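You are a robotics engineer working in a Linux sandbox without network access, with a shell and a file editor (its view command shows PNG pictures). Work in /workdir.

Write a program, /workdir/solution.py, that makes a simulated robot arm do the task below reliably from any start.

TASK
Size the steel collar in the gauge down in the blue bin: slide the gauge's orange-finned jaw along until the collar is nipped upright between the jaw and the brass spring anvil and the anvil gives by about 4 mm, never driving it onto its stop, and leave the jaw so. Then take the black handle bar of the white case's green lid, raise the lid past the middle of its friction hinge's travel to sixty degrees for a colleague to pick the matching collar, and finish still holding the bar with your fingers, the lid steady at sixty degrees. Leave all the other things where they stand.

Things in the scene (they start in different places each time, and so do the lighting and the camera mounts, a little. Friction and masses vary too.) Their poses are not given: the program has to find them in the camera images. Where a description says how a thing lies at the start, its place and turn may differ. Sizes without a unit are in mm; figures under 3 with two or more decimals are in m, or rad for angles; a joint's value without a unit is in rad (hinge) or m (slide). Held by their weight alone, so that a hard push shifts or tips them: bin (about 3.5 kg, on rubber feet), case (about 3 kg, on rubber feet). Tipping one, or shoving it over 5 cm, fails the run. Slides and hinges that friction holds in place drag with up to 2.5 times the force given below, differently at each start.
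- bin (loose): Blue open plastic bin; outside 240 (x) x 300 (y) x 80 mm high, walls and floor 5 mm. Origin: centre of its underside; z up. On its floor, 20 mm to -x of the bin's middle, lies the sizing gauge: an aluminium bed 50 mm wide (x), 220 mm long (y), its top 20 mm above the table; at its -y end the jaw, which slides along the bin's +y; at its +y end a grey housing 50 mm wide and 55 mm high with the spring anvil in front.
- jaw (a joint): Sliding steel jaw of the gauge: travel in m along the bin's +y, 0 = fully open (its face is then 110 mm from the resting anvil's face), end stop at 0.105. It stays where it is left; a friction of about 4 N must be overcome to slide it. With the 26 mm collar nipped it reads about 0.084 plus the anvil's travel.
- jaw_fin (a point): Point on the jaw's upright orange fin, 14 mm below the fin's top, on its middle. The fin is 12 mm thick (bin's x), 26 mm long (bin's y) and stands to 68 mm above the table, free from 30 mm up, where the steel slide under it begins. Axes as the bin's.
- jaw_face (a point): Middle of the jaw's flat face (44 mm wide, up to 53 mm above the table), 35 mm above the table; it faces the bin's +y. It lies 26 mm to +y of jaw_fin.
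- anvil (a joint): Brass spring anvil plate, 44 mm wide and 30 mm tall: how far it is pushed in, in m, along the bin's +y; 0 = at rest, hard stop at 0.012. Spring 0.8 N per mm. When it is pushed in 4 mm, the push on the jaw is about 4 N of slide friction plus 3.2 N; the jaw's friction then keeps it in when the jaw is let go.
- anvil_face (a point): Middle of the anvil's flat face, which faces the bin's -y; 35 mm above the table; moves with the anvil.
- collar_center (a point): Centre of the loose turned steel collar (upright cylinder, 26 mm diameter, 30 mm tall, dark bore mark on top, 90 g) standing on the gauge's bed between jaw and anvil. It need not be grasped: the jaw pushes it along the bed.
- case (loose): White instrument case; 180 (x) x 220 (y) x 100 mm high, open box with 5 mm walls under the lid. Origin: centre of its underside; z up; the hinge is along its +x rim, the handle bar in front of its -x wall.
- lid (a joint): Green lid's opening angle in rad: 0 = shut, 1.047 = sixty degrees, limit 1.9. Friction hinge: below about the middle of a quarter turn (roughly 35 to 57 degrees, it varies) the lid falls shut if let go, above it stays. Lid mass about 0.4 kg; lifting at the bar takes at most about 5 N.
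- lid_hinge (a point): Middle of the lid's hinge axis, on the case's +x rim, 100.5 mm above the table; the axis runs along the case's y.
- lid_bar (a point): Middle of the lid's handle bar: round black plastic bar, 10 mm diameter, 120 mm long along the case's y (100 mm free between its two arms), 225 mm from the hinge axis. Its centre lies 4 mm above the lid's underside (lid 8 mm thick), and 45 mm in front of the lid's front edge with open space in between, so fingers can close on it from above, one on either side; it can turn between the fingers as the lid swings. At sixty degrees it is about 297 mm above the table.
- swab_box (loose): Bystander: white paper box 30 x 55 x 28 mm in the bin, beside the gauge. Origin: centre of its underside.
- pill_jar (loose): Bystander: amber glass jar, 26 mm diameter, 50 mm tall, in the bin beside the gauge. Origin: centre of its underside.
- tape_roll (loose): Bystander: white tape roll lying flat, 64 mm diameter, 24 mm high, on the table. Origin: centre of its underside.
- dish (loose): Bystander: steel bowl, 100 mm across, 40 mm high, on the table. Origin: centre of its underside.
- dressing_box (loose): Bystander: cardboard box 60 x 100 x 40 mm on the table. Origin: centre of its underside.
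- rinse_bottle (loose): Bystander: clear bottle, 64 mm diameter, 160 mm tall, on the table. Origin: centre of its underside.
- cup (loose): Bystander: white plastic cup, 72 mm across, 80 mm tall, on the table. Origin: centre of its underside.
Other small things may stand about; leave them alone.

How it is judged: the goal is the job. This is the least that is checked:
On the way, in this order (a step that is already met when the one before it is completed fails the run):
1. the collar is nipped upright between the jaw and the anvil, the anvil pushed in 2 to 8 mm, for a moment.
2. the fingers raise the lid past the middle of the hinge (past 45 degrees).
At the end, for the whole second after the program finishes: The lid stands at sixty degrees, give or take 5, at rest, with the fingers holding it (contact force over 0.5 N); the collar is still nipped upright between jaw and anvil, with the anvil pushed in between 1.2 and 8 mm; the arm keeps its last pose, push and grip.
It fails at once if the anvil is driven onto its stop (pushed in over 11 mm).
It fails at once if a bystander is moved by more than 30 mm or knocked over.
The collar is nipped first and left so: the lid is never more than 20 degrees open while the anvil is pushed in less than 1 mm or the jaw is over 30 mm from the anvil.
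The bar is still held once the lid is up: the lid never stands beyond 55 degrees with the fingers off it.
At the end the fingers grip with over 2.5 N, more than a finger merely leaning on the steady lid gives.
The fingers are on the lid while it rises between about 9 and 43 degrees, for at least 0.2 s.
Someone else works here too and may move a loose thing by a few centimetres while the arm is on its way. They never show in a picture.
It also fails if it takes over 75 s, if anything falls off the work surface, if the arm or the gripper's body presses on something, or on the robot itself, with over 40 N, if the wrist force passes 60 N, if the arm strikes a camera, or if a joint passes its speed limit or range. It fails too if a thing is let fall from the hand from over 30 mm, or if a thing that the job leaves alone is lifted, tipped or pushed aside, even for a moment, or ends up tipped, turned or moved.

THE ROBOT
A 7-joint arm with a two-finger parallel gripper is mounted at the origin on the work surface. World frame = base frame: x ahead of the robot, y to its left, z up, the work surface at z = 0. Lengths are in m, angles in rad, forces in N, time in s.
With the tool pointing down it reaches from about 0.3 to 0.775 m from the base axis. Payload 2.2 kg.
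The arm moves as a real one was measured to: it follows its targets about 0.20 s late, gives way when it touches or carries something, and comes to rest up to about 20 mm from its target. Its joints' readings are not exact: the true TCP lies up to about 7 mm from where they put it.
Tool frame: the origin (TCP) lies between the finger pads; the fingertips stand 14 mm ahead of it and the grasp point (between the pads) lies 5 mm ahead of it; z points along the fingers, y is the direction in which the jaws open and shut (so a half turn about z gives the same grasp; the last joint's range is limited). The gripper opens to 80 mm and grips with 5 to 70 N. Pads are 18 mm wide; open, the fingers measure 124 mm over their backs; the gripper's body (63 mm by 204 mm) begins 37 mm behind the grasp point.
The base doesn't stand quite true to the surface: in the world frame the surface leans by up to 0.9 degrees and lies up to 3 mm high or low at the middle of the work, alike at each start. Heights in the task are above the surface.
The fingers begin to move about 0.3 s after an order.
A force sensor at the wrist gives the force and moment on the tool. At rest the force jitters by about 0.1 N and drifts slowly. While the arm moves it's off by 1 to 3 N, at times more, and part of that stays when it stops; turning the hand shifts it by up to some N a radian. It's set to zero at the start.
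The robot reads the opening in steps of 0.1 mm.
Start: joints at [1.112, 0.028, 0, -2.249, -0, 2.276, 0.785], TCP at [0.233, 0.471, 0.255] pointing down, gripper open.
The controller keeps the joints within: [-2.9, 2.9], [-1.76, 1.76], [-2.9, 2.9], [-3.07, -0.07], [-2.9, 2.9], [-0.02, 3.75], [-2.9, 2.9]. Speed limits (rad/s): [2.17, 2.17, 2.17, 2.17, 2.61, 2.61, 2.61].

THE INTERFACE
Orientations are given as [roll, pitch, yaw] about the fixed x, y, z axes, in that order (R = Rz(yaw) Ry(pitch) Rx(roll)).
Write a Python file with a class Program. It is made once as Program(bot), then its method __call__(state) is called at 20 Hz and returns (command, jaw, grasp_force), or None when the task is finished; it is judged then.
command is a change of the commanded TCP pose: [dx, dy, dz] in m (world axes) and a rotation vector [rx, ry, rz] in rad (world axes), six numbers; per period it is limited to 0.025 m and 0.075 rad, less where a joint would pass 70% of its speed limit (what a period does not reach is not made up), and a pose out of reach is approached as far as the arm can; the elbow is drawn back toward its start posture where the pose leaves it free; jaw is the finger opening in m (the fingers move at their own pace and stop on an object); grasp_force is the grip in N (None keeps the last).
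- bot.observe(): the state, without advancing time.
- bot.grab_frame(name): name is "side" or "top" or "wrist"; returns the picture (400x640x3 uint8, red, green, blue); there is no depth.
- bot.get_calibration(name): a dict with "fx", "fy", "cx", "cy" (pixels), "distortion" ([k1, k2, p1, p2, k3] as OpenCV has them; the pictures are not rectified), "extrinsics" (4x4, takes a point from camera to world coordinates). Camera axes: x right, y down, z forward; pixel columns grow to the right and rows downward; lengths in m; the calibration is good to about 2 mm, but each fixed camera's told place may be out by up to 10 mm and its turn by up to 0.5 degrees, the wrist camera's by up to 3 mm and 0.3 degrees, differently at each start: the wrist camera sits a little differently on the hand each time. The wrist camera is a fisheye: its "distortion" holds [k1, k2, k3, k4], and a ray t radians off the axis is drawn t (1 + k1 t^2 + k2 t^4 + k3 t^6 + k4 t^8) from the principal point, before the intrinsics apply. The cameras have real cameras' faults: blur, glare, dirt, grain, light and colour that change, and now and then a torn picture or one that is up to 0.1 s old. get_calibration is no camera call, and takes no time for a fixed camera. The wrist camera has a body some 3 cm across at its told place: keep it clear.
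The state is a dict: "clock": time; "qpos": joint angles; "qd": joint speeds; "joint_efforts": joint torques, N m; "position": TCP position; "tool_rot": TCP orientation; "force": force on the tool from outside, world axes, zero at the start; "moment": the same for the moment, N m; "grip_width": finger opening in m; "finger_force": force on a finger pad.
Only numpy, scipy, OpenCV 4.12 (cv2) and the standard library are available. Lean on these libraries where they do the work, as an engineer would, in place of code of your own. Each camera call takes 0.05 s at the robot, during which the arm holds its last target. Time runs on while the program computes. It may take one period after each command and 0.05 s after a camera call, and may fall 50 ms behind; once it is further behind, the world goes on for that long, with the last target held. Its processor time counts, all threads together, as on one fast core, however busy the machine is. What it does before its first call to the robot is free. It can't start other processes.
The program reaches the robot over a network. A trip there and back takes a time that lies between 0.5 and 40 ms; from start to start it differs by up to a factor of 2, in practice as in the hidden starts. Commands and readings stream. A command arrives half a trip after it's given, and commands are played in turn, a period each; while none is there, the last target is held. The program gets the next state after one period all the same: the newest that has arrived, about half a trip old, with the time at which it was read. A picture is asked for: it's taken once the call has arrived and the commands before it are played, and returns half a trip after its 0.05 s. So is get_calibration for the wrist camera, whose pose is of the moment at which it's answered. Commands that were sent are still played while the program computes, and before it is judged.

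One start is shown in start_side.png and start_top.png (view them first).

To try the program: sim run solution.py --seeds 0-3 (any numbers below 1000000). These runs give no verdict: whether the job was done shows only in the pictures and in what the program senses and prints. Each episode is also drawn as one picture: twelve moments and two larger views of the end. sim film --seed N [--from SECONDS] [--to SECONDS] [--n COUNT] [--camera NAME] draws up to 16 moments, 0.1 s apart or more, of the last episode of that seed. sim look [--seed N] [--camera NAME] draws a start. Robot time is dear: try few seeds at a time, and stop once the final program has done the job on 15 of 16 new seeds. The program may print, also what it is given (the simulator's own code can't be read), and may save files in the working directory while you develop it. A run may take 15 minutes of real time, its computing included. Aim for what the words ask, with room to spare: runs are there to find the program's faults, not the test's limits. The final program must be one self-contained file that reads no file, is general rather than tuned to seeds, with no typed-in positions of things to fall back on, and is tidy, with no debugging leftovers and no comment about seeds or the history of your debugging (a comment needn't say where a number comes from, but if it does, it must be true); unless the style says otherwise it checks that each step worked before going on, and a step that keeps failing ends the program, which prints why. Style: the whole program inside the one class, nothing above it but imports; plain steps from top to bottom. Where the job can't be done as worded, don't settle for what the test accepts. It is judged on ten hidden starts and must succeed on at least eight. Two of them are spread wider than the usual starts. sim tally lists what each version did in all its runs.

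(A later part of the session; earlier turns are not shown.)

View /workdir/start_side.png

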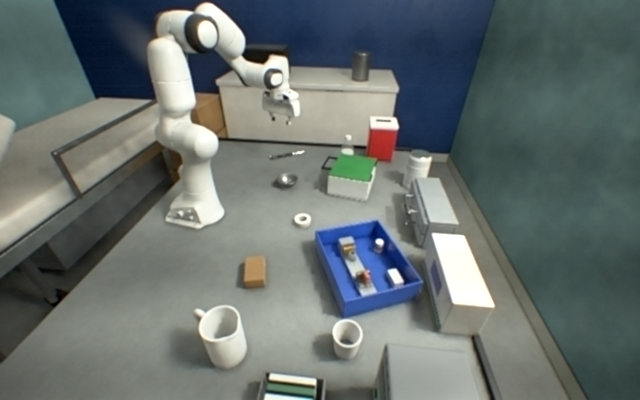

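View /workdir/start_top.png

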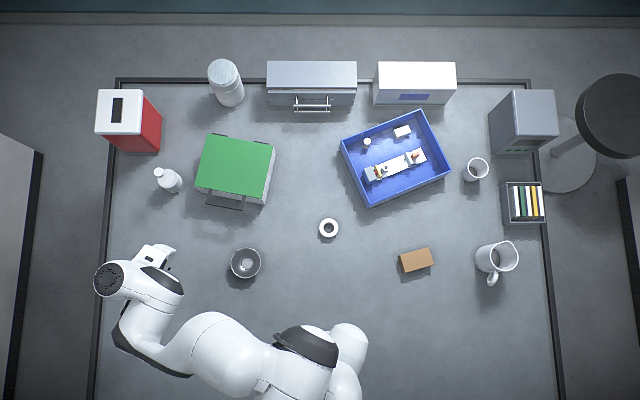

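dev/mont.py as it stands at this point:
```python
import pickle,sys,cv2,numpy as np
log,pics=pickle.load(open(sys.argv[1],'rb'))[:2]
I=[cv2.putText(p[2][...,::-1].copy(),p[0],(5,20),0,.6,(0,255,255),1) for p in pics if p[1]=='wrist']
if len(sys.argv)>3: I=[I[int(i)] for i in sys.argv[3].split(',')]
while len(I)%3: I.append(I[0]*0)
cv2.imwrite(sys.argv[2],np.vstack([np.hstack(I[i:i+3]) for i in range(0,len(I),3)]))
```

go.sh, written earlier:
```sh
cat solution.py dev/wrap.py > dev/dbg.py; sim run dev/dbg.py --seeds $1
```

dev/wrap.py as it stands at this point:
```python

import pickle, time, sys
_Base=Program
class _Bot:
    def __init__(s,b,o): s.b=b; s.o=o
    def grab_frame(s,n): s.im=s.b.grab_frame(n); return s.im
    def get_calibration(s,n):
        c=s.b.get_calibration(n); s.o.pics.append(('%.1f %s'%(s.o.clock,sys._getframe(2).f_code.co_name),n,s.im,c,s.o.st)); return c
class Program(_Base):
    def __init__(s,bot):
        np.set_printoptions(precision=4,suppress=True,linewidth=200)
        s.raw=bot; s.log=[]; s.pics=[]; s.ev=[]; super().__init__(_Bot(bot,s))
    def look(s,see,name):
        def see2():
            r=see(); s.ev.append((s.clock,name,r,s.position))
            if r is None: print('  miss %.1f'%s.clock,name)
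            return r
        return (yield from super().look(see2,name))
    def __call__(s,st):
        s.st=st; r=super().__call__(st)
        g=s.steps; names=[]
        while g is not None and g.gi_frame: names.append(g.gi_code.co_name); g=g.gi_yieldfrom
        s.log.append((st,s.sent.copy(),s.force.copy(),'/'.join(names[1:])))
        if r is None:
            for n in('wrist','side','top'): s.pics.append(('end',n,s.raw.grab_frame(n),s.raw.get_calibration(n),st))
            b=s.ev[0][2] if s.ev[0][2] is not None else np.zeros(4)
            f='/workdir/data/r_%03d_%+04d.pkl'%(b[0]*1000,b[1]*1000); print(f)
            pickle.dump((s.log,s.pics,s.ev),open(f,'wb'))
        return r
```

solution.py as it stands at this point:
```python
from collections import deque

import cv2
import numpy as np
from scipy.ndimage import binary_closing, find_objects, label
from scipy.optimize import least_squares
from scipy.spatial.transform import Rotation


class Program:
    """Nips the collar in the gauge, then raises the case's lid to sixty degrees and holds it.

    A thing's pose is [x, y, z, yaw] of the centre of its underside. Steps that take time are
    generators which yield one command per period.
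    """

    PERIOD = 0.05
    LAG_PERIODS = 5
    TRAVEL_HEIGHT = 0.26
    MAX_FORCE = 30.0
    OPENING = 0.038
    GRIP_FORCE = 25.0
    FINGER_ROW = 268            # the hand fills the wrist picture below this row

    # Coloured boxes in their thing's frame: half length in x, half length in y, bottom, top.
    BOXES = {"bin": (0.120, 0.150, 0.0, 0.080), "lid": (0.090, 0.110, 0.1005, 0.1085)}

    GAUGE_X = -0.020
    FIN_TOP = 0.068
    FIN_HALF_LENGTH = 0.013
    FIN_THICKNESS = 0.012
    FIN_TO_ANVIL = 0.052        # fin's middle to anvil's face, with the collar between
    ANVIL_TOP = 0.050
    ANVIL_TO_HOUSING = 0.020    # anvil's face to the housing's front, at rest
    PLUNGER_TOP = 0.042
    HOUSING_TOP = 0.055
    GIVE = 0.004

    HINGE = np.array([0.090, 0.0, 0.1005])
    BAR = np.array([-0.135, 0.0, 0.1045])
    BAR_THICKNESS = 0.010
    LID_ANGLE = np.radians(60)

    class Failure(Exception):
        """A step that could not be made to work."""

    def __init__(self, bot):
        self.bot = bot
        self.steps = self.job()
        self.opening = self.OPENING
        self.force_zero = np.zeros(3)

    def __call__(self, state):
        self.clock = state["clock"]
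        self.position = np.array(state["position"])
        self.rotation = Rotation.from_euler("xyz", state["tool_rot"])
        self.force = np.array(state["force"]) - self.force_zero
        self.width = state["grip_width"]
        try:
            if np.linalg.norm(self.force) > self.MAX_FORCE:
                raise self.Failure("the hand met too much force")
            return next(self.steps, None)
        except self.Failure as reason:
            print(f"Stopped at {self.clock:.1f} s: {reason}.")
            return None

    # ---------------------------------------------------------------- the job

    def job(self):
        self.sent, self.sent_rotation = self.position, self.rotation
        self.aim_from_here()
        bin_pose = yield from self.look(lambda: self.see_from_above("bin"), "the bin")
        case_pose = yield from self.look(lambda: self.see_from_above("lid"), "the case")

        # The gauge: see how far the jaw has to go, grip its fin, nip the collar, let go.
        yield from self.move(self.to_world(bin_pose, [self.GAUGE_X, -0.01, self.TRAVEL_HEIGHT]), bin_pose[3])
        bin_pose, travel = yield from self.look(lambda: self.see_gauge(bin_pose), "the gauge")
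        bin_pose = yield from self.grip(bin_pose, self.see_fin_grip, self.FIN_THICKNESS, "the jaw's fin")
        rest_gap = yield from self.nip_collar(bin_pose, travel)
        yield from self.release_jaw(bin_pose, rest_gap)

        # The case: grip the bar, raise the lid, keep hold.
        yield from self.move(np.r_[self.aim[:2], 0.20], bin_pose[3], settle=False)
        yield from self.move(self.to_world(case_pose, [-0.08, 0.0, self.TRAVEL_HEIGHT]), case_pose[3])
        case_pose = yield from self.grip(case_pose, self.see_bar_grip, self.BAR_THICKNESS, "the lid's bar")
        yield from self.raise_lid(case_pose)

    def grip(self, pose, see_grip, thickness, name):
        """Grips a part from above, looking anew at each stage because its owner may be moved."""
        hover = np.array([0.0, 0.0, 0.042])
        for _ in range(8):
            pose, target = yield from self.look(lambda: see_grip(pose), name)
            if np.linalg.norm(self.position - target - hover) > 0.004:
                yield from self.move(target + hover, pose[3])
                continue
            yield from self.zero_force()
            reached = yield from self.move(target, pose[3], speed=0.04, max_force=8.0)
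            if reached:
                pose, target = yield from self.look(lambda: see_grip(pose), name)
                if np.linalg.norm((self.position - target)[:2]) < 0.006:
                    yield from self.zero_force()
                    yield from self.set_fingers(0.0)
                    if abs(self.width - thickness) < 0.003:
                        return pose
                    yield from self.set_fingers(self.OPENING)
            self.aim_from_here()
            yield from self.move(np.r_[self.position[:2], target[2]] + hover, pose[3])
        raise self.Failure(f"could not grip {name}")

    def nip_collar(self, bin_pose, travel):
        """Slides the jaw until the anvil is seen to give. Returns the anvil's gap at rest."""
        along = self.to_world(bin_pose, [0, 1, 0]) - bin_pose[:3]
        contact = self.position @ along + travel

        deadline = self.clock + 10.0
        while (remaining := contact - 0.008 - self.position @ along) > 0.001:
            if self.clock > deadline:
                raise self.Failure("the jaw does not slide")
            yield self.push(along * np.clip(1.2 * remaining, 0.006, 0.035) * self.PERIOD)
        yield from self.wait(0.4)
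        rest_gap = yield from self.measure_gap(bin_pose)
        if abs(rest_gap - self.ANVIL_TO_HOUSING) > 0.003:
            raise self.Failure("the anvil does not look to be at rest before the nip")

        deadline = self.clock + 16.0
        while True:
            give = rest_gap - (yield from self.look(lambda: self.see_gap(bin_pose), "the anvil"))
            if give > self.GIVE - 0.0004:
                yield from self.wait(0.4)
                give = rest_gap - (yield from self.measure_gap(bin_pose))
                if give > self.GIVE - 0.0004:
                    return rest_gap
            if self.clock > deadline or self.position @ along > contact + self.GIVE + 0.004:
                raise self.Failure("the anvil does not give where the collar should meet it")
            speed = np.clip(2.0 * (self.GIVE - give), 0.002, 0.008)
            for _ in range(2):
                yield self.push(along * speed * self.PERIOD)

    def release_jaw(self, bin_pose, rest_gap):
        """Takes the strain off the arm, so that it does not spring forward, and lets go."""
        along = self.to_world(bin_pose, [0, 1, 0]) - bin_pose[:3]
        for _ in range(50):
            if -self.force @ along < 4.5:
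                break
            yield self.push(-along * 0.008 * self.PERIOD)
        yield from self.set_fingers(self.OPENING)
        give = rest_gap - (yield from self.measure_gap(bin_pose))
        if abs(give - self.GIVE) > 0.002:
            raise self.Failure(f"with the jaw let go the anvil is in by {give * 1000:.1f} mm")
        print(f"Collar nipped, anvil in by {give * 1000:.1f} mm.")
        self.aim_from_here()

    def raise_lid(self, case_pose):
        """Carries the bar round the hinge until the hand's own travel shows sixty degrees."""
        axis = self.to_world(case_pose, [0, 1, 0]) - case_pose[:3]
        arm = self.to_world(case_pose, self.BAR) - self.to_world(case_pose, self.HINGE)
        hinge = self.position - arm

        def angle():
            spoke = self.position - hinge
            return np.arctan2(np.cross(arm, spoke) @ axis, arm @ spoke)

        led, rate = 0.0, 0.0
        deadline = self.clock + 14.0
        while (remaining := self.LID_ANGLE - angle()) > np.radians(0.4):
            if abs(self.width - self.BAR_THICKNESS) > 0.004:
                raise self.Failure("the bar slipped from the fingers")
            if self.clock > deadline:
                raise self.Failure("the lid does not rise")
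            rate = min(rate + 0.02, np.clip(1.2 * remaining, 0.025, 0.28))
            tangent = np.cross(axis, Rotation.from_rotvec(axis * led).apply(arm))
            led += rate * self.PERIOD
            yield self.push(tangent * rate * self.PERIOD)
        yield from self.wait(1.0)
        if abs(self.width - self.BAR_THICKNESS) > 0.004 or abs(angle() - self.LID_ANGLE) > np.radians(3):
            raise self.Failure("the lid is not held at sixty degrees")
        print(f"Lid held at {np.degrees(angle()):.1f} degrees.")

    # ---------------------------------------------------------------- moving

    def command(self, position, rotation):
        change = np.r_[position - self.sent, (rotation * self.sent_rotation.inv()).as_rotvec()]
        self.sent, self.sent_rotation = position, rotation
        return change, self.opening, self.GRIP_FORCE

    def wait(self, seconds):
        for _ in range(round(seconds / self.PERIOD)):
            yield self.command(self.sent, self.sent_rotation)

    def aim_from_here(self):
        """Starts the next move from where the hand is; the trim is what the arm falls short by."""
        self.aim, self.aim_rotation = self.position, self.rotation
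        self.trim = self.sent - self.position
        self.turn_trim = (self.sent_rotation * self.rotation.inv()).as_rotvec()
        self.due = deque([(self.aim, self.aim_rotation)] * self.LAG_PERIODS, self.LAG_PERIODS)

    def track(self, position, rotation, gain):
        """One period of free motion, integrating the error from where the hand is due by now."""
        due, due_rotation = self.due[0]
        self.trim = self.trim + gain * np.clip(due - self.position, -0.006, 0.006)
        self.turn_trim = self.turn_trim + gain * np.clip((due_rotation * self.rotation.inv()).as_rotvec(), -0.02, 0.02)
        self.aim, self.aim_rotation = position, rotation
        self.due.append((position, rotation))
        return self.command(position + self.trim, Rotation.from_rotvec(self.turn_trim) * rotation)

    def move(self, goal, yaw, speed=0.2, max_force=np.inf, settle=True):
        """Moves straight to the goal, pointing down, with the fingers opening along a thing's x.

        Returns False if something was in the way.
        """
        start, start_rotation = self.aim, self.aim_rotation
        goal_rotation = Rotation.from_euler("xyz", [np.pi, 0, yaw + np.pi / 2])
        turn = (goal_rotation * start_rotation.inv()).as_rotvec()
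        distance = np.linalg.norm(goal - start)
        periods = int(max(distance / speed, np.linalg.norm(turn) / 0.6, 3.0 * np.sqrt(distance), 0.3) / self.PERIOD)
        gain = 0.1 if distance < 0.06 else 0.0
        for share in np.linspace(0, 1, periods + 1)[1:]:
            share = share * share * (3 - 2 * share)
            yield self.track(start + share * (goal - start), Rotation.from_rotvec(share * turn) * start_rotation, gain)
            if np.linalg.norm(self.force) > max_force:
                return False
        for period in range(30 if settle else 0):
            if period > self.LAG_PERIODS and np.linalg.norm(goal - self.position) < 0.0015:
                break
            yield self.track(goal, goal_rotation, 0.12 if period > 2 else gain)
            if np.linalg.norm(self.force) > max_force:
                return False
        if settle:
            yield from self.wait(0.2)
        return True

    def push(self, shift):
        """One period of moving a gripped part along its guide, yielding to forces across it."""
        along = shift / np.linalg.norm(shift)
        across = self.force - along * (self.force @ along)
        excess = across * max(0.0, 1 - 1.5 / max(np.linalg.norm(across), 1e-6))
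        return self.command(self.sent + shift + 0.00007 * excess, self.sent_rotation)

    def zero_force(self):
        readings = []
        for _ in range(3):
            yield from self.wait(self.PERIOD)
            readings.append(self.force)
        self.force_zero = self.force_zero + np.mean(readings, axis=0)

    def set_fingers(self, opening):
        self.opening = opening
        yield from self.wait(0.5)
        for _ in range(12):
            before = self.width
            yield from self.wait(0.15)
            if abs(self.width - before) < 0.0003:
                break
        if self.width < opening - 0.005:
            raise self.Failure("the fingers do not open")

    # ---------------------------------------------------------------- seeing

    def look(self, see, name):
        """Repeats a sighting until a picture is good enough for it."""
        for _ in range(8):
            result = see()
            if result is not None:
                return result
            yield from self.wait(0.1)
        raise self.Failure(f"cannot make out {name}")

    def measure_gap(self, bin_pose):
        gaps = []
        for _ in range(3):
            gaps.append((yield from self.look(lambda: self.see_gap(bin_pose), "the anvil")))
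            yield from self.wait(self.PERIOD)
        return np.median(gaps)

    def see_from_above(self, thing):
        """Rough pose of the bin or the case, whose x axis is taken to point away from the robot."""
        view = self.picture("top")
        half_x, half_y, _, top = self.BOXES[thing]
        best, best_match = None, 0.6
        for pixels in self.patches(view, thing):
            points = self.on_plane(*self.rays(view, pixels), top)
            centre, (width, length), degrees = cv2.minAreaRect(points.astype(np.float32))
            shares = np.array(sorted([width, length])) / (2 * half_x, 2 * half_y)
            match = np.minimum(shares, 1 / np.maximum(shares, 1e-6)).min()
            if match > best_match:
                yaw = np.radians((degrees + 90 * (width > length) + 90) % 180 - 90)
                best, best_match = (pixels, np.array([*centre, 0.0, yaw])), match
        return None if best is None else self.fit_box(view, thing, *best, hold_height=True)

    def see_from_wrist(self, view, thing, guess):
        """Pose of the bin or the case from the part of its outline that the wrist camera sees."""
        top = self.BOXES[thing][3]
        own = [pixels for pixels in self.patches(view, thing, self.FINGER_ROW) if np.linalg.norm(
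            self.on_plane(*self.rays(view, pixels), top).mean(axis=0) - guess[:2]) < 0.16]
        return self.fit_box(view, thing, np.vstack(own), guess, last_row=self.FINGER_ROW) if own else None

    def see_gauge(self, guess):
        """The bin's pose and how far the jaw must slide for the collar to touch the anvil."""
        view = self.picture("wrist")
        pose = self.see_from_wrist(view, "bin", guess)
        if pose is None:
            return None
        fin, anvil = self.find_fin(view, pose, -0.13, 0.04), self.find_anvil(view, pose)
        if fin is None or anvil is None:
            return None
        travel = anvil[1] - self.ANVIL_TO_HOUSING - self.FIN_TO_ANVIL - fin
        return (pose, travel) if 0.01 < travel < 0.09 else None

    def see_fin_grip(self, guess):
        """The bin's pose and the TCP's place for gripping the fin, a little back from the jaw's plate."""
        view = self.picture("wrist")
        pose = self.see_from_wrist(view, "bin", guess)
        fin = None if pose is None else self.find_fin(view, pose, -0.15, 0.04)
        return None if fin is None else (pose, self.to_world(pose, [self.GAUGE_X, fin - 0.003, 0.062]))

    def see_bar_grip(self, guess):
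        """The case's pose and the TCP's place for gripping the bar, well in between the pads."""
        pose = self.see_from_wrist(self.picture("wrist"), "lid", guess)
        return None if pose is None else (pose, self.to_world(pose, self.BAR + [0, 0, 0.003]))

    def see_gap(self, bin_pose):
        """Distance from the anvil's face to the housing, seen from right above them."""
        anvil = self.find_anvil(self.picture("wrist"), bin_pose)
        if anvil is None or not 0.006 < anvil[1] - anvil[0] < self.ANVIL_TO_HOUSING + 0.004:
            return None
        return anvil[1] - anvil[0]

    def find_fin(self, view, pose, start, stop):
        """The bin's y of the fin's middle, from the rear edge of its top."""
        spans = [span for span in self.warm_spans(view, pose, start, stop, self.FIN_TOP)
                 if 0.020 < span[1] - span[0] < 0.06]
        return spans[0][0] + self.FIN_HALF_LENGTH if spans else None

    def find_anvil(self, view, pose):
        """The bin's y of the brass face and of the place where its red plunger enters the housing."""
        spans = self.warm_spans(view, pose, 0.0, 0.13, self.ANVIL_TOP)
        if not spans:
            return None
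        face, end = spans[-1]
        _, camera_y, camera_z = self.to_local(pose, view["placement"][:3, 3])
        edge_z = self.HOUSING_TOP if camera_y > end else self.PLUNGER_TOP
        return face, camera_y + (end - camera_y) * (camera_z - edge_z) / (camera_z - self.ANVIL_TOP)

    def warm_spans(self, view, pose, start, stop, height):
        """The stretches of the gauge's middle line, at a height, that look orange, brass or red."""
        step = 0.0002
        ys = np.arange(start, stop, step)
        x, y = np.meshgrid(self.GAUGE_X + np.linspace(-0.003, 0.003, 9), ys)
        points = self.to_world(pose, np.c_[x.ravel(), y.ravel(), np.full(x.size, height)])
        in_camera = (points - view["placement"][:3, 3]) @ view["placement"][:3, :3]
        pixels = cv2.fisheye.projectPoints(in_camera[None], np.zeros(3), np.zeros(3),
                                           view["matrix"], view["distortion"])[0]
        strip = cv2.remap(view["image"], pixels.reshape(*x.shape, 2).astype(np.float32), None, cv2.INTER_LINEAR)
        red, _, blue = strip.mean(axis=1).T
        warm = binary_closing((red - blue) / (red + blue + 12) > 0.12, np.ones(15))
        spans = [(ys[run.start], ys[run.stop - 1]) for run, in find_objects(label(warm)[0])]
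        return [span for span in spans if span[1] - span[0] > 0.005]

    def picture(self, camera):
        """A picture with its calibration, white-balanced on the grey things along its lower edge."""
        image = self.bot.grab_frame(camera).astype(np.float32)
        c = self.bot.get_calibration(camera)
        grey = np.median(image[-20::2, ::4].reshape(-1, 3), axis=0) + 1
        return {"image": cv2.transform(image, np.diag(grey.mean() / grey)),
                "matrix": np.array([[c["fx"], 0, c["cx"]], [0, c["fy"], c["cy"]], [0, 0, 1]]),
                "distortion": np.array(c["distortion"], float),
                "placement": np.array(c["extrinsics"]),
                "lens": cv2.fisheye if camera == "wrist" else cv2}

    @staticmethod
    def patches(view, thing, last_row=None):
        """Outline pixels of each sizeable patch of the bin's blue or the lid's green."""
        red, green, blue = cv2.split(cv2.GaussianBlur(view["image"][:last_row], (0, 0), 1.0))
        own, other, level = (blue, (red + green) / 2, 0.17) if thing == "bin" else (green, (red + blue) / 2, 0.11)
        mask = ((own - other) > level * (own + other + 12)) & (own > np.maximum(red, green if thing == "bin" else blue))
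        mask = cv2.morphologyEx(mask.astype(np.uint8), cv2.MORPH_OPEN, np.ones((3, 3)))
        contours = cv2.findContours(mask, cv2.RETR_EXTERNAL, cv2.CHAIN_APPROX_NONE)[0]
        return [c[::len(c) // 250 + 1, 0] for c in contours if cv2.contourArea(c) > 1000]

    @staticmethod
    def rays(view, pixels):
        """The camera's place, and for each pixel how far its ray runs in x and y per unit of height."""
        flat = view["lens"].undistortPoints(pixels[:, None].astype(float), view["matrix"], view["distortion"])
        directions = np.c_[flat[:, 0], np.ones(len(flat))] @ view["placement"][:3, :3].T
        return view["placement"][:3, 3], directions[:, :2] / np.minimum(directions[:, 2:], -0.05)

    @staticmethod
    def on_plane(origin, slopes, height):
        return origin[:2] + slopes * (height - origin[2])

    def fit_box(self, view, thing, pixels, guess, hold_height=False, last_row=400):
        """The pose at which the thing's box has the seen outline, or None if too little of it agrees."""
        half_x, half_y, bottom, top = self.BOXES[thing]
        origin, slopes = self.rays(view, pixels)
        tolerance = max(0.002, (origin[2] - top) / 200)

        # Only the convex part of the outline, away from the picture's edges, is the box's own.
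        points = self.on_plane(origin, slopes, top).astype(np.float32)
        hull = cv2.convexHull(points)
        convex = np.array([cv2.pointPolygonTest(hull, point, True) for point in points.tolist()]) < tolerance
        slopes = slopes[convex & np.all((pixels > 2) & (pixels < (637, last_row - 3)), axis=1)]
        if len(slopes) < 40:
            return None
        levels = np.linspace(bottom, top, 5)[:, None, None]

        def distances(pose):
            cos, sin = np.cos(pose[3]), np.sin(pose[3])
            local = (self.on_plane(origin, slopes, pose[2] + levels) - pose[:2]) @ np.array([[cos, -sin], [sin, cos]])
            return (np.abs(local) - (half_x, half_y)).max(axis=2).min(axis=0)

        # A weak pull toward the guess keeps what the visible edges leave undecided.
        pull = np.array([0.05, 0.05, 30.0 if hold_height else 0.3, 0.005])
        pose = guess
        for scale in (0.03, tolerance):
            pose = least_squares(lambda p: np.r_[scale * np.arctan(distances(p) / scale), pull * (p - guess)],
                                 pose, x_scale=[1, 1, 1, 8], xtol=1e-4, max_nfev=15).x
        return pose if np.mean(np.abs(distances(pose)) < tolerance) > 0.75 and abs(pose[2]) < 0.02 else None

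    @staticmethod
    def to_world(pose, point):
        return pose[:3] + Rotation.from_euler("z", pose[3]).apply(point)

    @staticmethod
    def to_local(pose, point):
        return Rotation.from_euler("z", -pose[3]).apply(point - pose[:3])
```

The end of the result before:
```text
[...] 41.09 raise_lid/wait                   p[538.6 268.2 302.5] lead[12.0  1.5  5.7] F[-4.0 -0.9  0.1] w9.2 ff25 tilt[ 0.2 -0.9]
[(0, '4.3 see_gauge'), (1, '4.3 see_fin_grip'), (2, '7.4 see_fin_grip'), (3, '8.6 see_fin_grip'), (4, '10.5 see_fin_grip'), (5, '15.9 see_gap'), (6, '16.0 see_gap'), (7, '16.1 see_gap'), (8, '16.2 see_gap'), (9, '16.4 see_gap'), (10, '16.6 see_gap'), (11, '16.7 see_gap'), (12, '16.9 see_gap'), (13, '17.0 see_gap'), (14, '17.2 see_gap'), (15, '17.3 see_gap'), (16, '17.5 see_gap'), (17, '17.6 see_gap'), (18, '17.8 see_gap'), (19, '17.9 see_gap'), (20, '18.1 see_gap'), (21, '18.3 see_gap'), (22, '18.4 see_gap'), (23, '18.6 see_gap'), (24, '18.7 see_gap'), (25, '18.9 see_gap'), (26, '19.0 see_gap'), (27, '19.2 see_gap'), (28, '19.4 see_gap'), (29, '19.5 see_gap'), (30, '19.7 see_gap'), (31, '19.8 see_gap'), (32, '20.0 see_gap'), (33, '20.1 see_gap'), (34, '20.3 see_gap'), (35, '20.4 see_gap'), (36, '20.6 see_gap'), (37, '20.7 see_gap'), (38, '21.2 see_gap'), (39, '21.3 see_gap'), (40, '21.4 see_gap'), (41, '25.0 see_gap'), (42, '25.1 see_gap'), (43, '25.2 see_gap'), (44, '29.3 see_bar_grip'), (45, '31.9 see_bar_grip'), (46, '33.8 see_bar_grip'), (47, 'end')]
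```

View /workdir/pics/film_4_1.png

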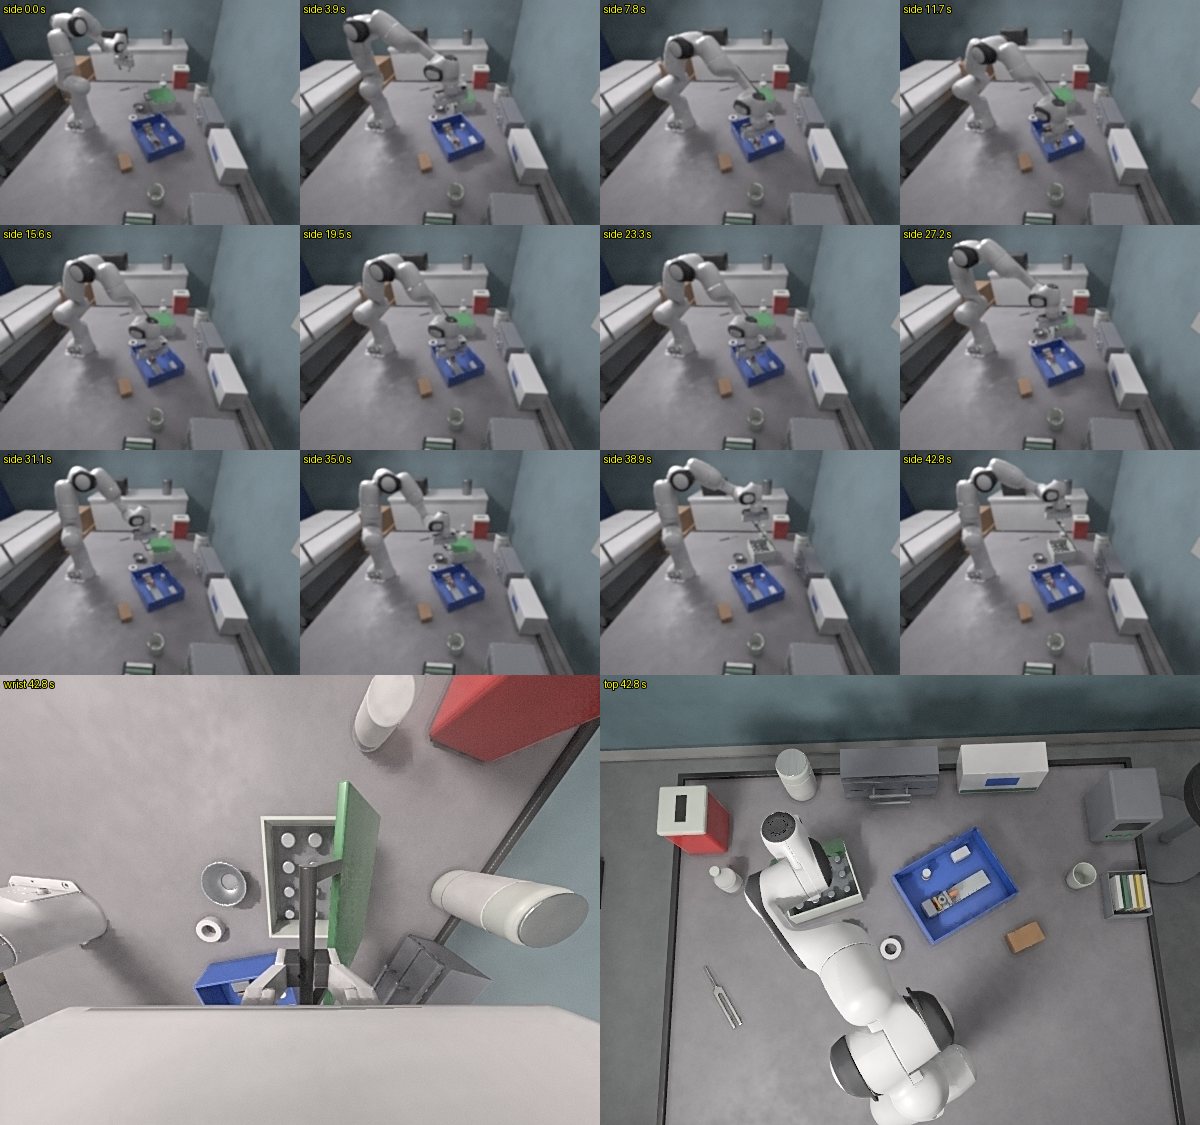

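```bash
cd /workdir; python3 dev/mont.py data/r_519_-117.pkl m.png 3,4,6,19,39,42,45,46,47
cat > dev/crop.py <<'E'
import pickle,sys,cv2,numpy as np
log,pics,ev=pickle.load(open(sys.argv[1],'rb'))
W=[p for p in pics if p[1]=='wrist']
I=[cv2.putText(cv2.resize(W[int(i)][2][40:240,240:420,::-1],None,fx=2.5,fy=2.5,interpolation=cv2.INTER_CUBIC),W[int(i)][0],(5,20),0,.6,(0,255,255),1) for i in sys.argv[2].split(',')]
cv2.imwrite('m2.png',np.vstack([np.hstack(I[i:i+4]) for i in range(0,len(I),4)]))
E
python3 dev/crop.py data/r_519_-117.pkl 6,13,17,19,21,28,39,42
```

View /workdir/m.png

View /workdir/m2.png

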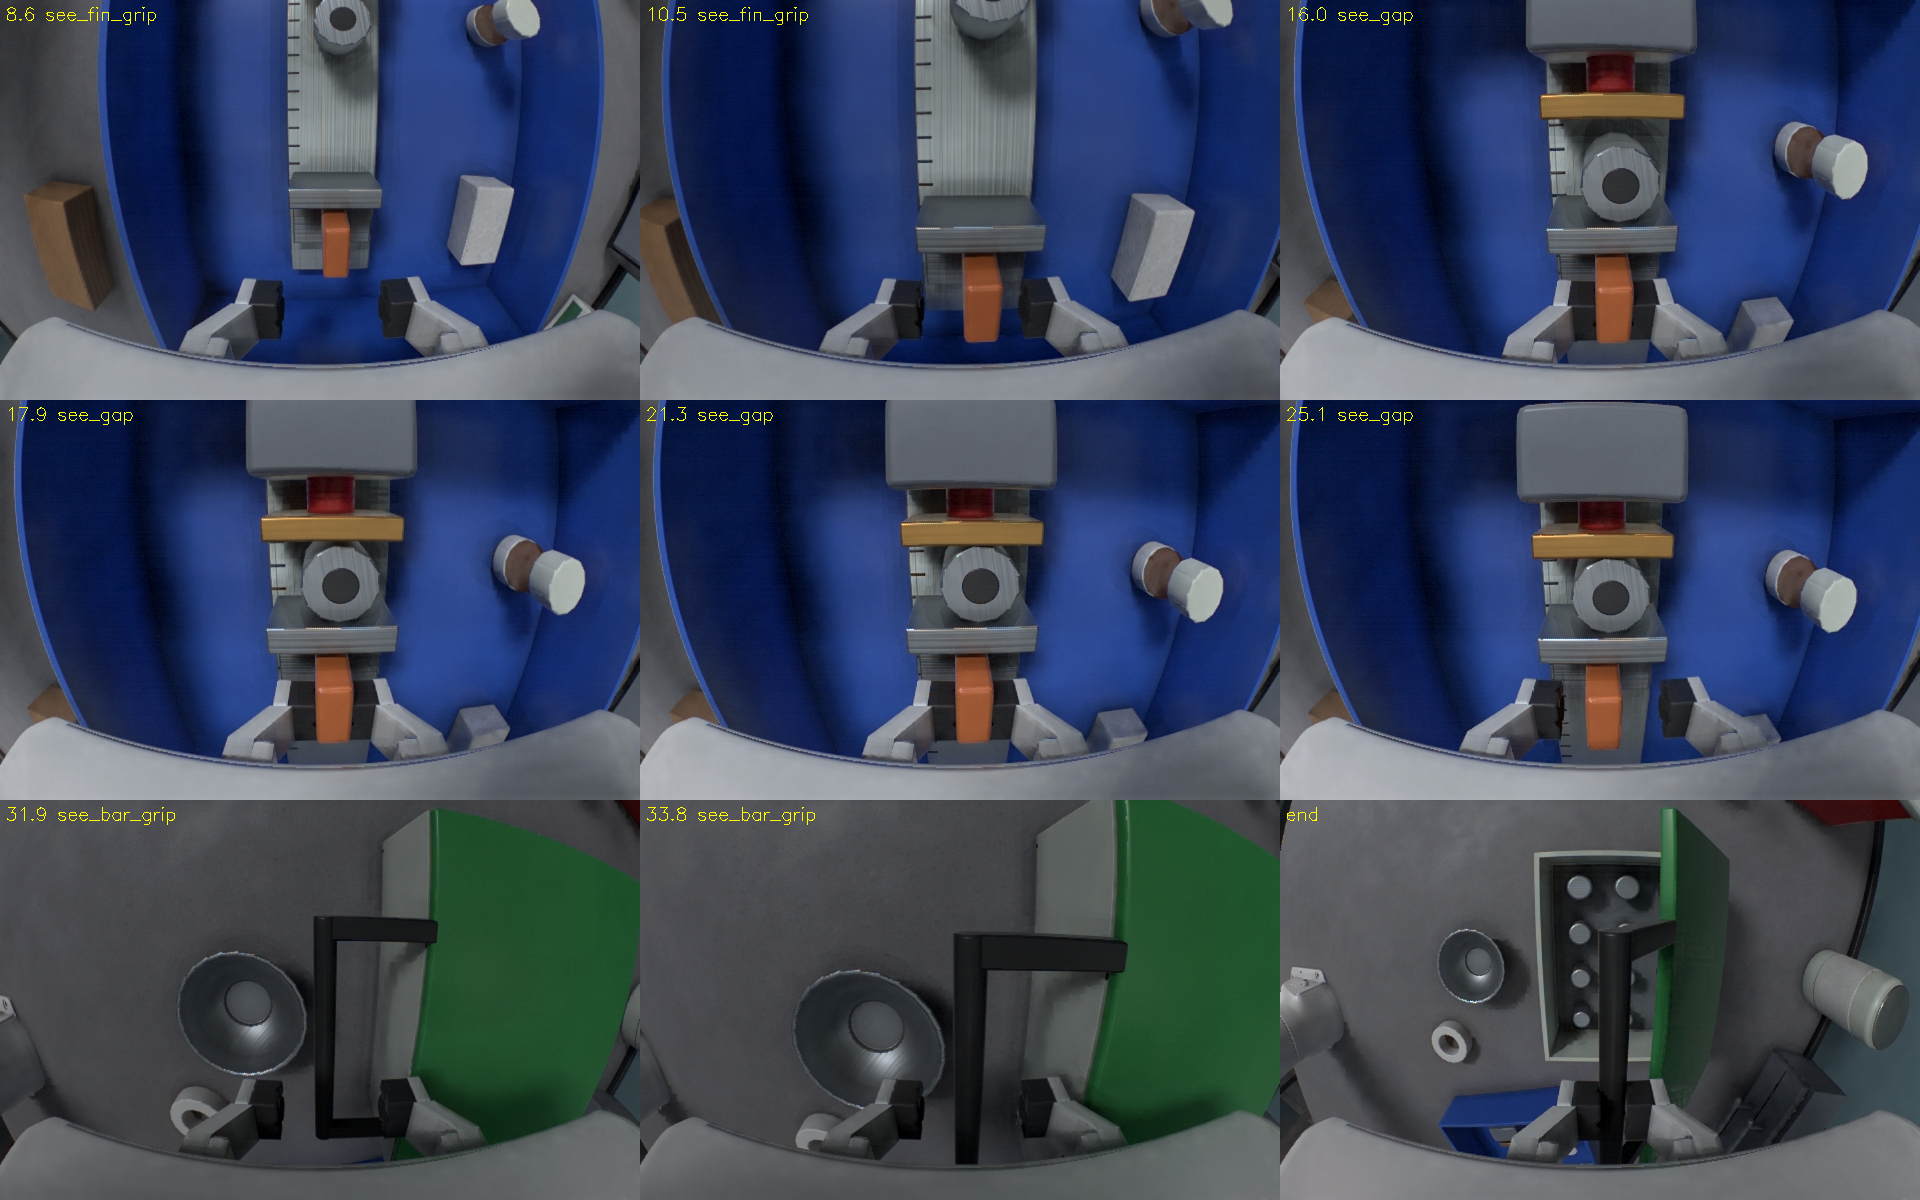

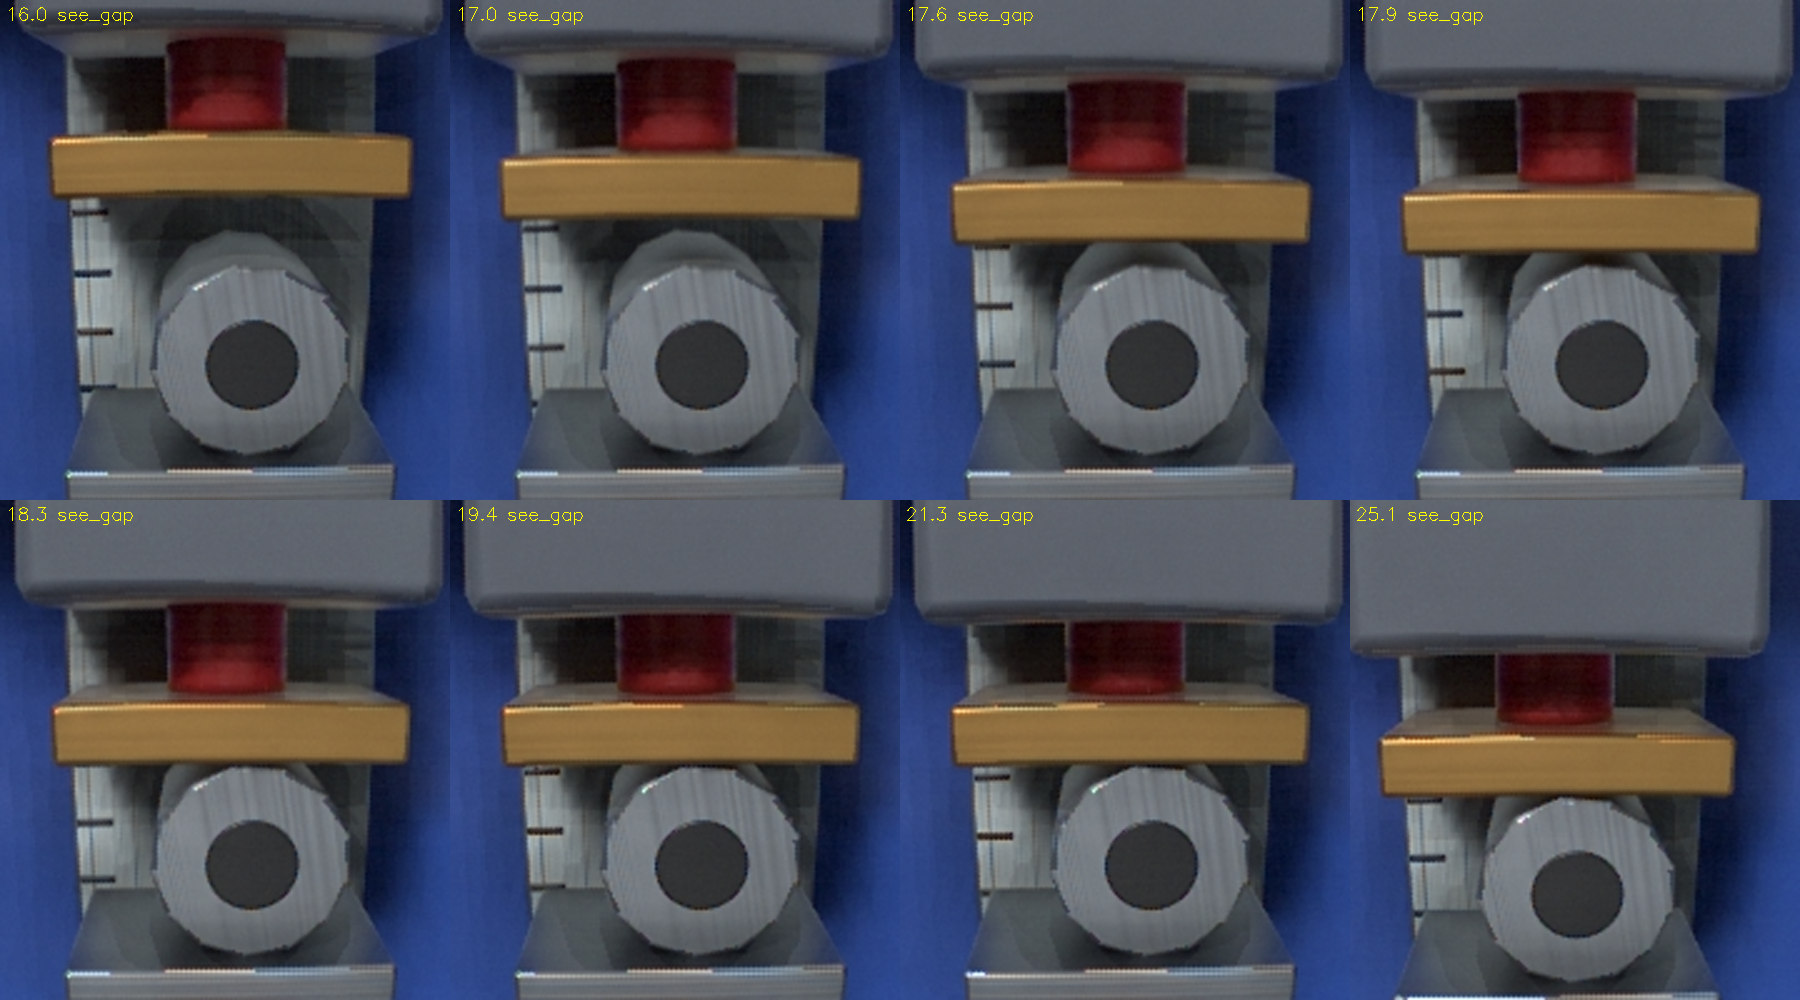

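```bash
cd /workdir; python3 - <<'E'
s=open('solution.py').read()
def between(a,b,new):
    global s
    i=s.index(a); j=s.index(b,i); s=s[:i]+new+s[j:]
def rep(a,b):
    global s
    assert s.count(a)==1,a
    s=s.replace(a,b)
rep("binary_closing, find_objects, label","binary_closing, find_objects, gaussian_filter1d, label")
between("        # The gauge: see how far","    def raise_lid",'''        # The gauge: see how far the jaw has to go, grip its fin, nip the collar, let go.
        yield from self.move(self.to_world(bin_pose, [self.GAUGE_X, -0.01, self.TRAVEL_HEIGHT]), bin_pose[3])
        *bin_pose, travel = yield from self.measure(lambda: self.see_gauge(bin_pose), "the gauge")
        bin_pose = yield from self.grip(np.array(bin_pose), self.see_fin_grip, self.FIN_THICKNESS, "the jaw's fin")
        yield from self.nip_collar(bin_pose, travel)
        self.aim_from_here()
        yield from self.move(np.r_[self.aim[:2], 0.20], bin_pose[3], tolerance=0.05)

        # The case: grip the bar, raise the lid, keep hold.
        yield from self.move(self.to_world(case_pose, [-0.08, 0.0, self.TRAVEL_HEIGHT]), case_pose[3])
        case_pose = yield from self.grip(case_pose, self.see_bar_grip, self.BAR_THICKNESS, "the lid's bar")
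        yield from self.raise_lid(case_pose)

    def grip(self, pose, see_grip, thickness, name):
        """Grips a part from above, looking anew at each stage because its owner may be moved."""
        hover = np.array([0.0, 0.0, 0.042])
        for _ in range(8):
            seen = yield from self.look(lambda: see_grip(pose))
            if seen is None:
                yield from self.move(np.r_[self.aim[:2], self.TRAVEL_HEIGHT], pose[3])
                continue
            pose, target = seen
            if np.linalg.norm(self.position - target - hover) > 0.007:
                yield from self.move(target + hover, pose[3], tolerance=0.004)
                continue

            yield from self.zero_force()
            if (yield from self.move(target, pose[3], speed=0.03, tolerance=0.002, max_force=8.0)):
                seen = yield from self.look(lambda: see_grip(pose))
                if seen is not None and np.linalg.norm((self.position - seen[1])[:2]) < 0.006:
                    yield from self.zero_force()
                    yield from self.set_fingers(0.0)
                    if abs(self.width - thickness) < 0.003:
                        return pose
                    yield from self.set_fingers(self.OPENING)
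            self.aim_from_here()
            yield from self.move(np.r_[self.position[:2], target[2]] + hover, pose[3])
        raise self.Failure(f"could not find and grip {name}")

    def nip_collar(self, bin_pose, travel):
        """Slides the gripped jaw until the anvil is seen to give, and leaves it so."""
        along = self.to_world(bin_pose, [0, 1, 0]) - bin_pose[:3]
        contact = self.position @ along + travel

        # Stop short of the anvil, where the camera looks straight down on it, and see it at rest.
        deadline = self.clock + 10.0
        while (remaining := contact - 0.007 - self.position @ along) > 0.001:
            if self.clock > deadline:
                raise self.Failure("the jaw does not slide")
            yield self.push(along, np.clip(1.2 * remaining, 0.008, 0.035))
        yield from self.wait(0.4)
        rest_gap = yield from self.measure(lambda: self.see_gap(bin_pose), "the anvil")
        if abs(rest_gap - self.ANVIL_TO_HOUSING) > 0.002:
            raise self.Failure("the anvil does not look to be at rest before the nip")

        def see_give():
            gap = self.see_gap(bin_pose)
            return None if gap is None else rest_gap - gap

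        for _ in range(3):
            yield from self.press_anvil(along, see_give, contact + self.GIVE + 0.004)
            yield from self.release_jaw(along)
            give = yield from self.measure(see_give, "the anvil")
            if abs(give - self.GIVE) < 0.0012:
                print(f"Collar nipped, anvil in by {give * 1000:.1f} mm.")
                return
            yield from self.set_fingers(0.0)
        raise self.Failure(f"with the jaw let go the anvil is in by {give * 1000:.1f} mm")

    def press_anvil(self, along, see_give, limit):
        """Creeps on with a picture between steps until the anvil has given as far as wanted."""
        deadline = self.clock + 15.0
        while self.clock < deadline and self.position @ along < limit:
            lacking = self.GIVE - (yield from self.measure(see_give, "the anvil", count=1))
            if lacking < 0.0002:
                yield from self.wait(0.3)
                lacking = self.GIVE - (yield from self.measure(see_give, "the anvil"))
                if -0.001 < lacking < 0.0002:
                    return
            speed = np.clip(3.0 * lacking, 0.004, 0.010) if lacking > 0 else -0.030
            for _ in range(2):
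                yield self.push(along, speed)
        raise self.Failure("the anvil does not give as it should where the collar meets it")

    def release_jaw(self, along):
        """Takes the strain off the arm, so that it does not spring forward, and lets go."""
        for _ in range(60):
            strain = -self.force @ along
            if strain < 4.0:
                break
            yield self.push(along, -np.clip(0.004 * (strain - 3.0), 0.006, 0.025))
        yield from self.set_fingers(self.OPENING)

''')
rep('''        bin_pose = yield from self.look(lambda: self.see_from_above("bin"), "the bin")
        case_pose = yield from self.look(lambda: self.see_from_above("lid"), "the case")''','''        bin_pose = yield from self.measure(lambda: self.see_from_above("bin"), "the bin", count=1)
        case_pose = yield from self.measure(lambda: self.see_from_above("lid"), "the case", count=1)''')
rep("yield self.push(tangent * rate * self.PERIOD)","yield self.push(tangent / radius, rate * radius)")
rep("        hinge = self.position - arm\n","        hinge, radius = self.position - arm, np.linalg.norm(arm)\n")
between("    def move(self","    def zero_force",'''    def move(self, goal, yaw, speed=0.2, tolerance=0.01, max_force=np.inf):
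        """Moves straight to the goal, pointing down, with the fingers opening along a thing's x.

        Returns False if something was in the way.
        """
        start, start_rotation = self.aim, self.aim_rotation
        goal_rotation = Rotation.from_euler("xyz", [np.pi, 0, yaw + np.pi / 2])
        turn = (goal_rotation * start_rotation.inv()).as_rotvec()
        distance = np.linalg.norm(goal - start)
        duration = max(distance / speed, np.linalg.norm(turn) / 0.6, 3.0 * np.sqrt(distance), 0.3)
        periods = round(duration / self.PERIOD)
        for period in range(1, periods + 36):
            arrived = period > periods + self.LAG_PERIODS
            if arrived and np.linalg.norm(goal - self.position) < tolerance:
                break
            share = min(period / periods, 1.0)
            share = share * share * (3 - 2 * share)
            gain = 0.1 if arrived or distance < 0.06 else 0.0
            yield self.track(start + share * (goal - start), Rotation.from_rotvec(share * turn) * start_rotation, gain)
            if np.linalg.norm(self.force) > max_force:
                return False
        yield from self.wait(0.25)
        return True

    def push(self, along, speed):
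        """One period of moving a gripped part along its guide, yielding to forces across it."""
        across = self.force - along * (self.force @ along)
        excess = across * max(0.0, 1 - 1.5 / max(np.linalg.norm(across), 1e-6))
        return self.command(self.sent + along * speed * self.PERIOD + 0.0001 * excess, self.sent_rotation)

''')
between("    def look(self","    def see_from_above",'''    def look(self, see):
        """Repeats a sighting until a picture is good enough for it; None if none is."""
        for _ in range(5):
            result = see()
            if result is not None:
                return result
            yield from self.wait(0.1)
        return None

    def measure(self, see, name, count=3):
        """The median of some sightings that the job cannot do without."""
        results = []
        for _ in range(count):
            results.append((yield from self.look(see)))
            if results[-1] is None:
                raise self.Failure(f"cannot make out {name}")
        return np.median(results, axis=0)

''')
rep("return (pose, travel) if","return np.r_[pose, travel] if")
rep('''"""The bin's pose and how far''','''"""The bin's pose, followed by how far''')
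rep('''        pose = self.see_from_wrist(view, "bin", guess)
        fin = None if pose is None else self.find_fin(view, pose, -0.15, 0.04)''','''        rim_in_view = self.position[2] - guess[2] > 0.085
        pose = self.see_from_wrist(view, "bin", guess) if rim_in_view else guess
        fin = None if pose is None else self.find_fin(view, pose)''')
rep("fin - 0.003, 0.062]","fin - 0.003, 0.064]")
rep("self.find_fin(view, pose, -0.13, 0.04)","self.find_fin(view, pose)")
rep("def find_fin(self, view, pose, start, stop)","def find_fin(self, view, pose)")
rep("self.warm_spans(view, pose, start, stop, self.FIN_TOP)\n                 if","self.warm_spans(view, pose, -0.15, 0.05, self.FIN_TOP) if")
rep("self.warm_spans(view, pose, 0.0, 0.13,","self.warm_spans(view, pose, 0.0, 0.15,")
between("        warm = binary_closing","    def picture",'''        warm = binary_closing((red - blue) / (red + blue + 12) > 0.12, np.ones(15))

        # Shadows take on some of the colour, so each end is put where the colour changes fastest.
        rise = gaussian_filter1d(red - blue, 2.0, order=1)

        def edge(index, sign):
            near = slice(max(index - 10, 0), index + 11)
            return ys[near][np.argmax(sign * rise[near])]

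        return [(edge(run.start, 1), edge(run.stop, -1)) for run, in find_objects(label(warm)[0])
                if (run.stop - run.start) * step > 0.005]

''')
open('solution.py','w').write(s)
w=open('dev/wrap.py').read()
w=w.replace("def look(s,see,name):","def look(s,see):\n        name=''").replace("super().look(see2,name)","super().look(see2)").replace("r=see(); s.ev","r=see(); name=s.pics[-1][0]; s.ev")
open('dev/wrap.py','w').write(w)
E
cat > dev/t4.py <<'E'
exec(open('dev/t2.py').read().split('for f in')[0])
log,pics,ev=pickle.load(open(sys.argv[1],'rb'))
pose=[e[2][0] for e in ev if isinstance(e[2],tuple) and 'fin' in e[1]][-2]
al=np.array([-np.sin(pose[3]),np.cos(pose[3]),0])
for b.p in pics:
    if 'gap' in b.p[0]:
        a=np.array(P.find_anvil(P.picture('wrist'),pose))*1000; st=b.p[4]
        print(b.p[0],a.round(2),(a[1]-a[0]).round(2),'tcp %.2f F %.1f'%((st['position']-pose[:3])@al*1000,st['force']@al))
E
python3 dev/t4.py data/r_519_-117.pkl
```

```text
15.9 see_gap [71.4 92.3] 20.9 tcp 5.97 F -8.2
16.0 see_gap [71.2 92.3] 21.1 tcp 5.96 F -8.2
16.1 see_gap [71.2 92.3] 21.1 tcp 6.00 F -8.3
16.2 see_gap [71.2 92.3] 21.1 tcp 6.00 F -8.3
16.4 see_gap [71.4  92.51] 21.11 tcp 5.98 F -8.4
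16.6 see_gap [71.4  92.69] 21.29 tcp 6.31 F -8.3
16.7 see_gap [71.6  92.83] 21.23 tcp 6.99 F -8.3
16.9 see_gap [71.6  92.54] 20.94 tcp 7.88 F -8.4
17.0 see_gap [71.6  92.47] 20.87 tcp 8.69 F -8.5
17.2 see_gap [71.6  92.62] 21.02 tcp 9.41 F -8.2
17.3 see_gap [71.6  92.34] 20.74 tcp 10.18 F -8.5
17.5 see_gap [71.4  92.27] 20.87 tcp 10.88 F -8.5
17.6 see_gap [71.4  92.21] 20.81 tcp 11.63 F -8.3
17.8 see_gap [71.4  92.15] 20.75 tcp 12.33 F -8.1
17.9 see_gap [71.6  91.87] 20.27 tcp 12.94 F -8.2
18.1 see_gap [71.6  91.81] 20.21 tcp 13.66 F -8.4
18.3 see_gap [71.6  91.75] 20.15 tcp 14.38 F -8.9
18.4 see_gap [71.8  91.72] 19.92 tcp 14.86 F -9.1
18.6 see_gap [72.   91.48] 19.48 tcp 15.05 F -9.1
18.7 see_gap [72.2  91.68] 19.48 tcp 15.23 F -9.6
18.9 see_gap [72.4  91.44] 19.04 tcp 15.46 F -9.7
19.0 see_gap [72.6  91.43] 18.83 tcp 15.62 F -10.0
19.2 see_gap [72.8  91.63] 18.83 tcp 15.79 F -10.0
19.4 see_gap [72.8  91.62] 18.82 tcp 15.91 F -10.1
19.5 see_gap [73.   91.41] 18.41 tcp 16.03 F -10.2
19.7 see_gap [73.  91.6] 18.6 tcp 16.14 F -10.4
19.8 see_gap [73.2  91.23] 18.03 tcp 16.25 F -10.5
20.0 see_gap [73.2  91.43] 18.23 tcp 16.32 F -10.4
20.1 see_gap [73.4  91.62] 18.22 tcp 16.43 F -10.5
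20.3 see_gap [73.4  91.62] 18.22 tcp 16.48 F -10.5
20.4 see_gap [73.6  91.82] 18.22 tcp 16.58 F -10.6
20.6 see_gap [73.6 92.2] 18.6 tcp 16.70 F -10.9
20.7 see_gap [73.6  91.64] 18.04 tcp 16.75 F -10.9
21.2 see_gap [73.8  91.08] 17.28 tcp 16.88 F -10.9
21.3 see_gap [73.8  91.27] 17.47 tcp 16.88 F -11.0
21.4 see_gap [73.8  91.08] 17.28 tcp 16.87 F -11.0
25.0 see_gap [73.2  90.88] 17.68 tcp 20.40 F 0.4
25.1 see_gap [73.2  90.88] 17.68 tcp 20.36 F 0.3
25.2 see_gap [73.2  90.88] 17.68 tcp 20.37 F 0.3
```

```bash
cd /workdir; python3 - <<'E'
s=open('solution.py').read()
def rep(a,b):
    global s
    assert s.count(a)==1,a
    s=s.replace(a,b)
i=s.index("        if not spans:\n"); j=s.index("    def warm_spans")
s=s[:i]+"        return spans[-1] if spans else None\n\n"+s[j:]
rep("    PLUNGER_TOP = 0.042\n    HOUSING_TOP = 0.055\n","")
i=s.index("\n    @staticmethod\n    def to_local"); s=s[:i]
rep("contact - 0.007","contact - 0.005")
rep("if lacking < 0.0002:","if lacking < 0.0001:")
rep("if -0.001 < lacking < 0.0002:","if -0.001 < lacking < 0.0001:")
open('solution.py','w').write(s)
E
python3 dev/t4.py data/r_519_-117.pkl | awk 'NR%3==1'; sh dev/go.sh 2-5
```

```text
15.9 see_gap [71.4 91.4] 20.0 tcp 5.97 F -8.2
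16.2 see_gap [71.2 91.4] 20.2 tcp 6.00 F -8.3
16.7 see_gap [71.6 92. ] 20.4 tcp 6.99 F -8.3
17.2 see_gap [71.6 92. ] 20.4 tcp 9.41 F -8.2
17.6 see_gap [71.4 91.8] 20.4 tcp 11.63 F -8.3
18.1 see_gap [71.6 91.6] 20.0 tcp 13.66 F -8.4
18.6 see_gap [72.  91.4] 19.4 tcp 15.05 F -9.1
19.0 see_gap [72.6 91.4] 18.8 tcp 15.62 F -10.0
19.5 see_gap [73.  91.4] 18.4 tcp 16.03 F -10.2
20.0 see_gap [73.2 91.4] 18.2 tcp 16.32 F -10.4
20.4 see_gap [73.6 91.8] 18.2 tcp 16.58 F -10.6
21.2 see_gap [73.8 91. ] 17.2 tcp 16.88 F -10.9
25.0 see_gap [73.2 90.6] 17.4 tcp 20.40 F 0.4
seed 2: ran (36.27 s)
  peaks (forces smoothed over 0.04 s; joint_speed as a share of its limit): {'wrist_N': 17.32, 'joint_speed': 0.33}; upsets: ['case was moved 19 mm at 23.1 s']
  printed:
    Collar nipped, anvil in by 3.8 mm.
    Lid held at 60.1 degrees.
    /workdir/data/r_510_+243.pkl
seed 3: ran (38.94 s)
  peaks (forces smoothed over 0.04 s; joint_speed as a share of its limit): {'wrist_N': 11.32, 'joint_speed': 0.31}; upsets: ['case was moved 25 mm at 24.2 s']
  printed:
    Collar nipped, anvil in by 5.0 mm.
    Lid held at 60.0 degrees.
    /workdir/data/r_515_-172.pkl
seed 4: ran (36.41 s, 0.1 s of it while the program computed)
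  peaks (forces smoothed over 0.04 s; joint_speed as a share of its limit): {'wrist_N': 17.78, 'joint_speed': 0.36}
  printed:
    Collar nipped, anvil in by 4.0 mm.
    Lid held at 59.9 degrees.
    /workdir/data/r_531_+304.pkl
seed 5: ran (36.76 s, 0.09 s of it while the program computed)
  peaks (forces smoothed over 0.04 s; joint_speed as a share of its limit): {'wrist_N': 16.87, 'joint_speed': 0.27}
  printed:
    Collar nipped, anvil in by 4.2 mm.
    Lid held at 59.9 degrees.
    /workdir/data/r_477_-110.pkl
seed 2 drawn, picture: /workdir/pics/film_8_2.png
seed 3 drawn, picture: /workdir/pics/film_8_3.png
seed 4 drawn, picture: /workdir/pics/film_8_4.png
seed 5 drawn, picture: /workdir/pics/film_8_5.png
4 run
```

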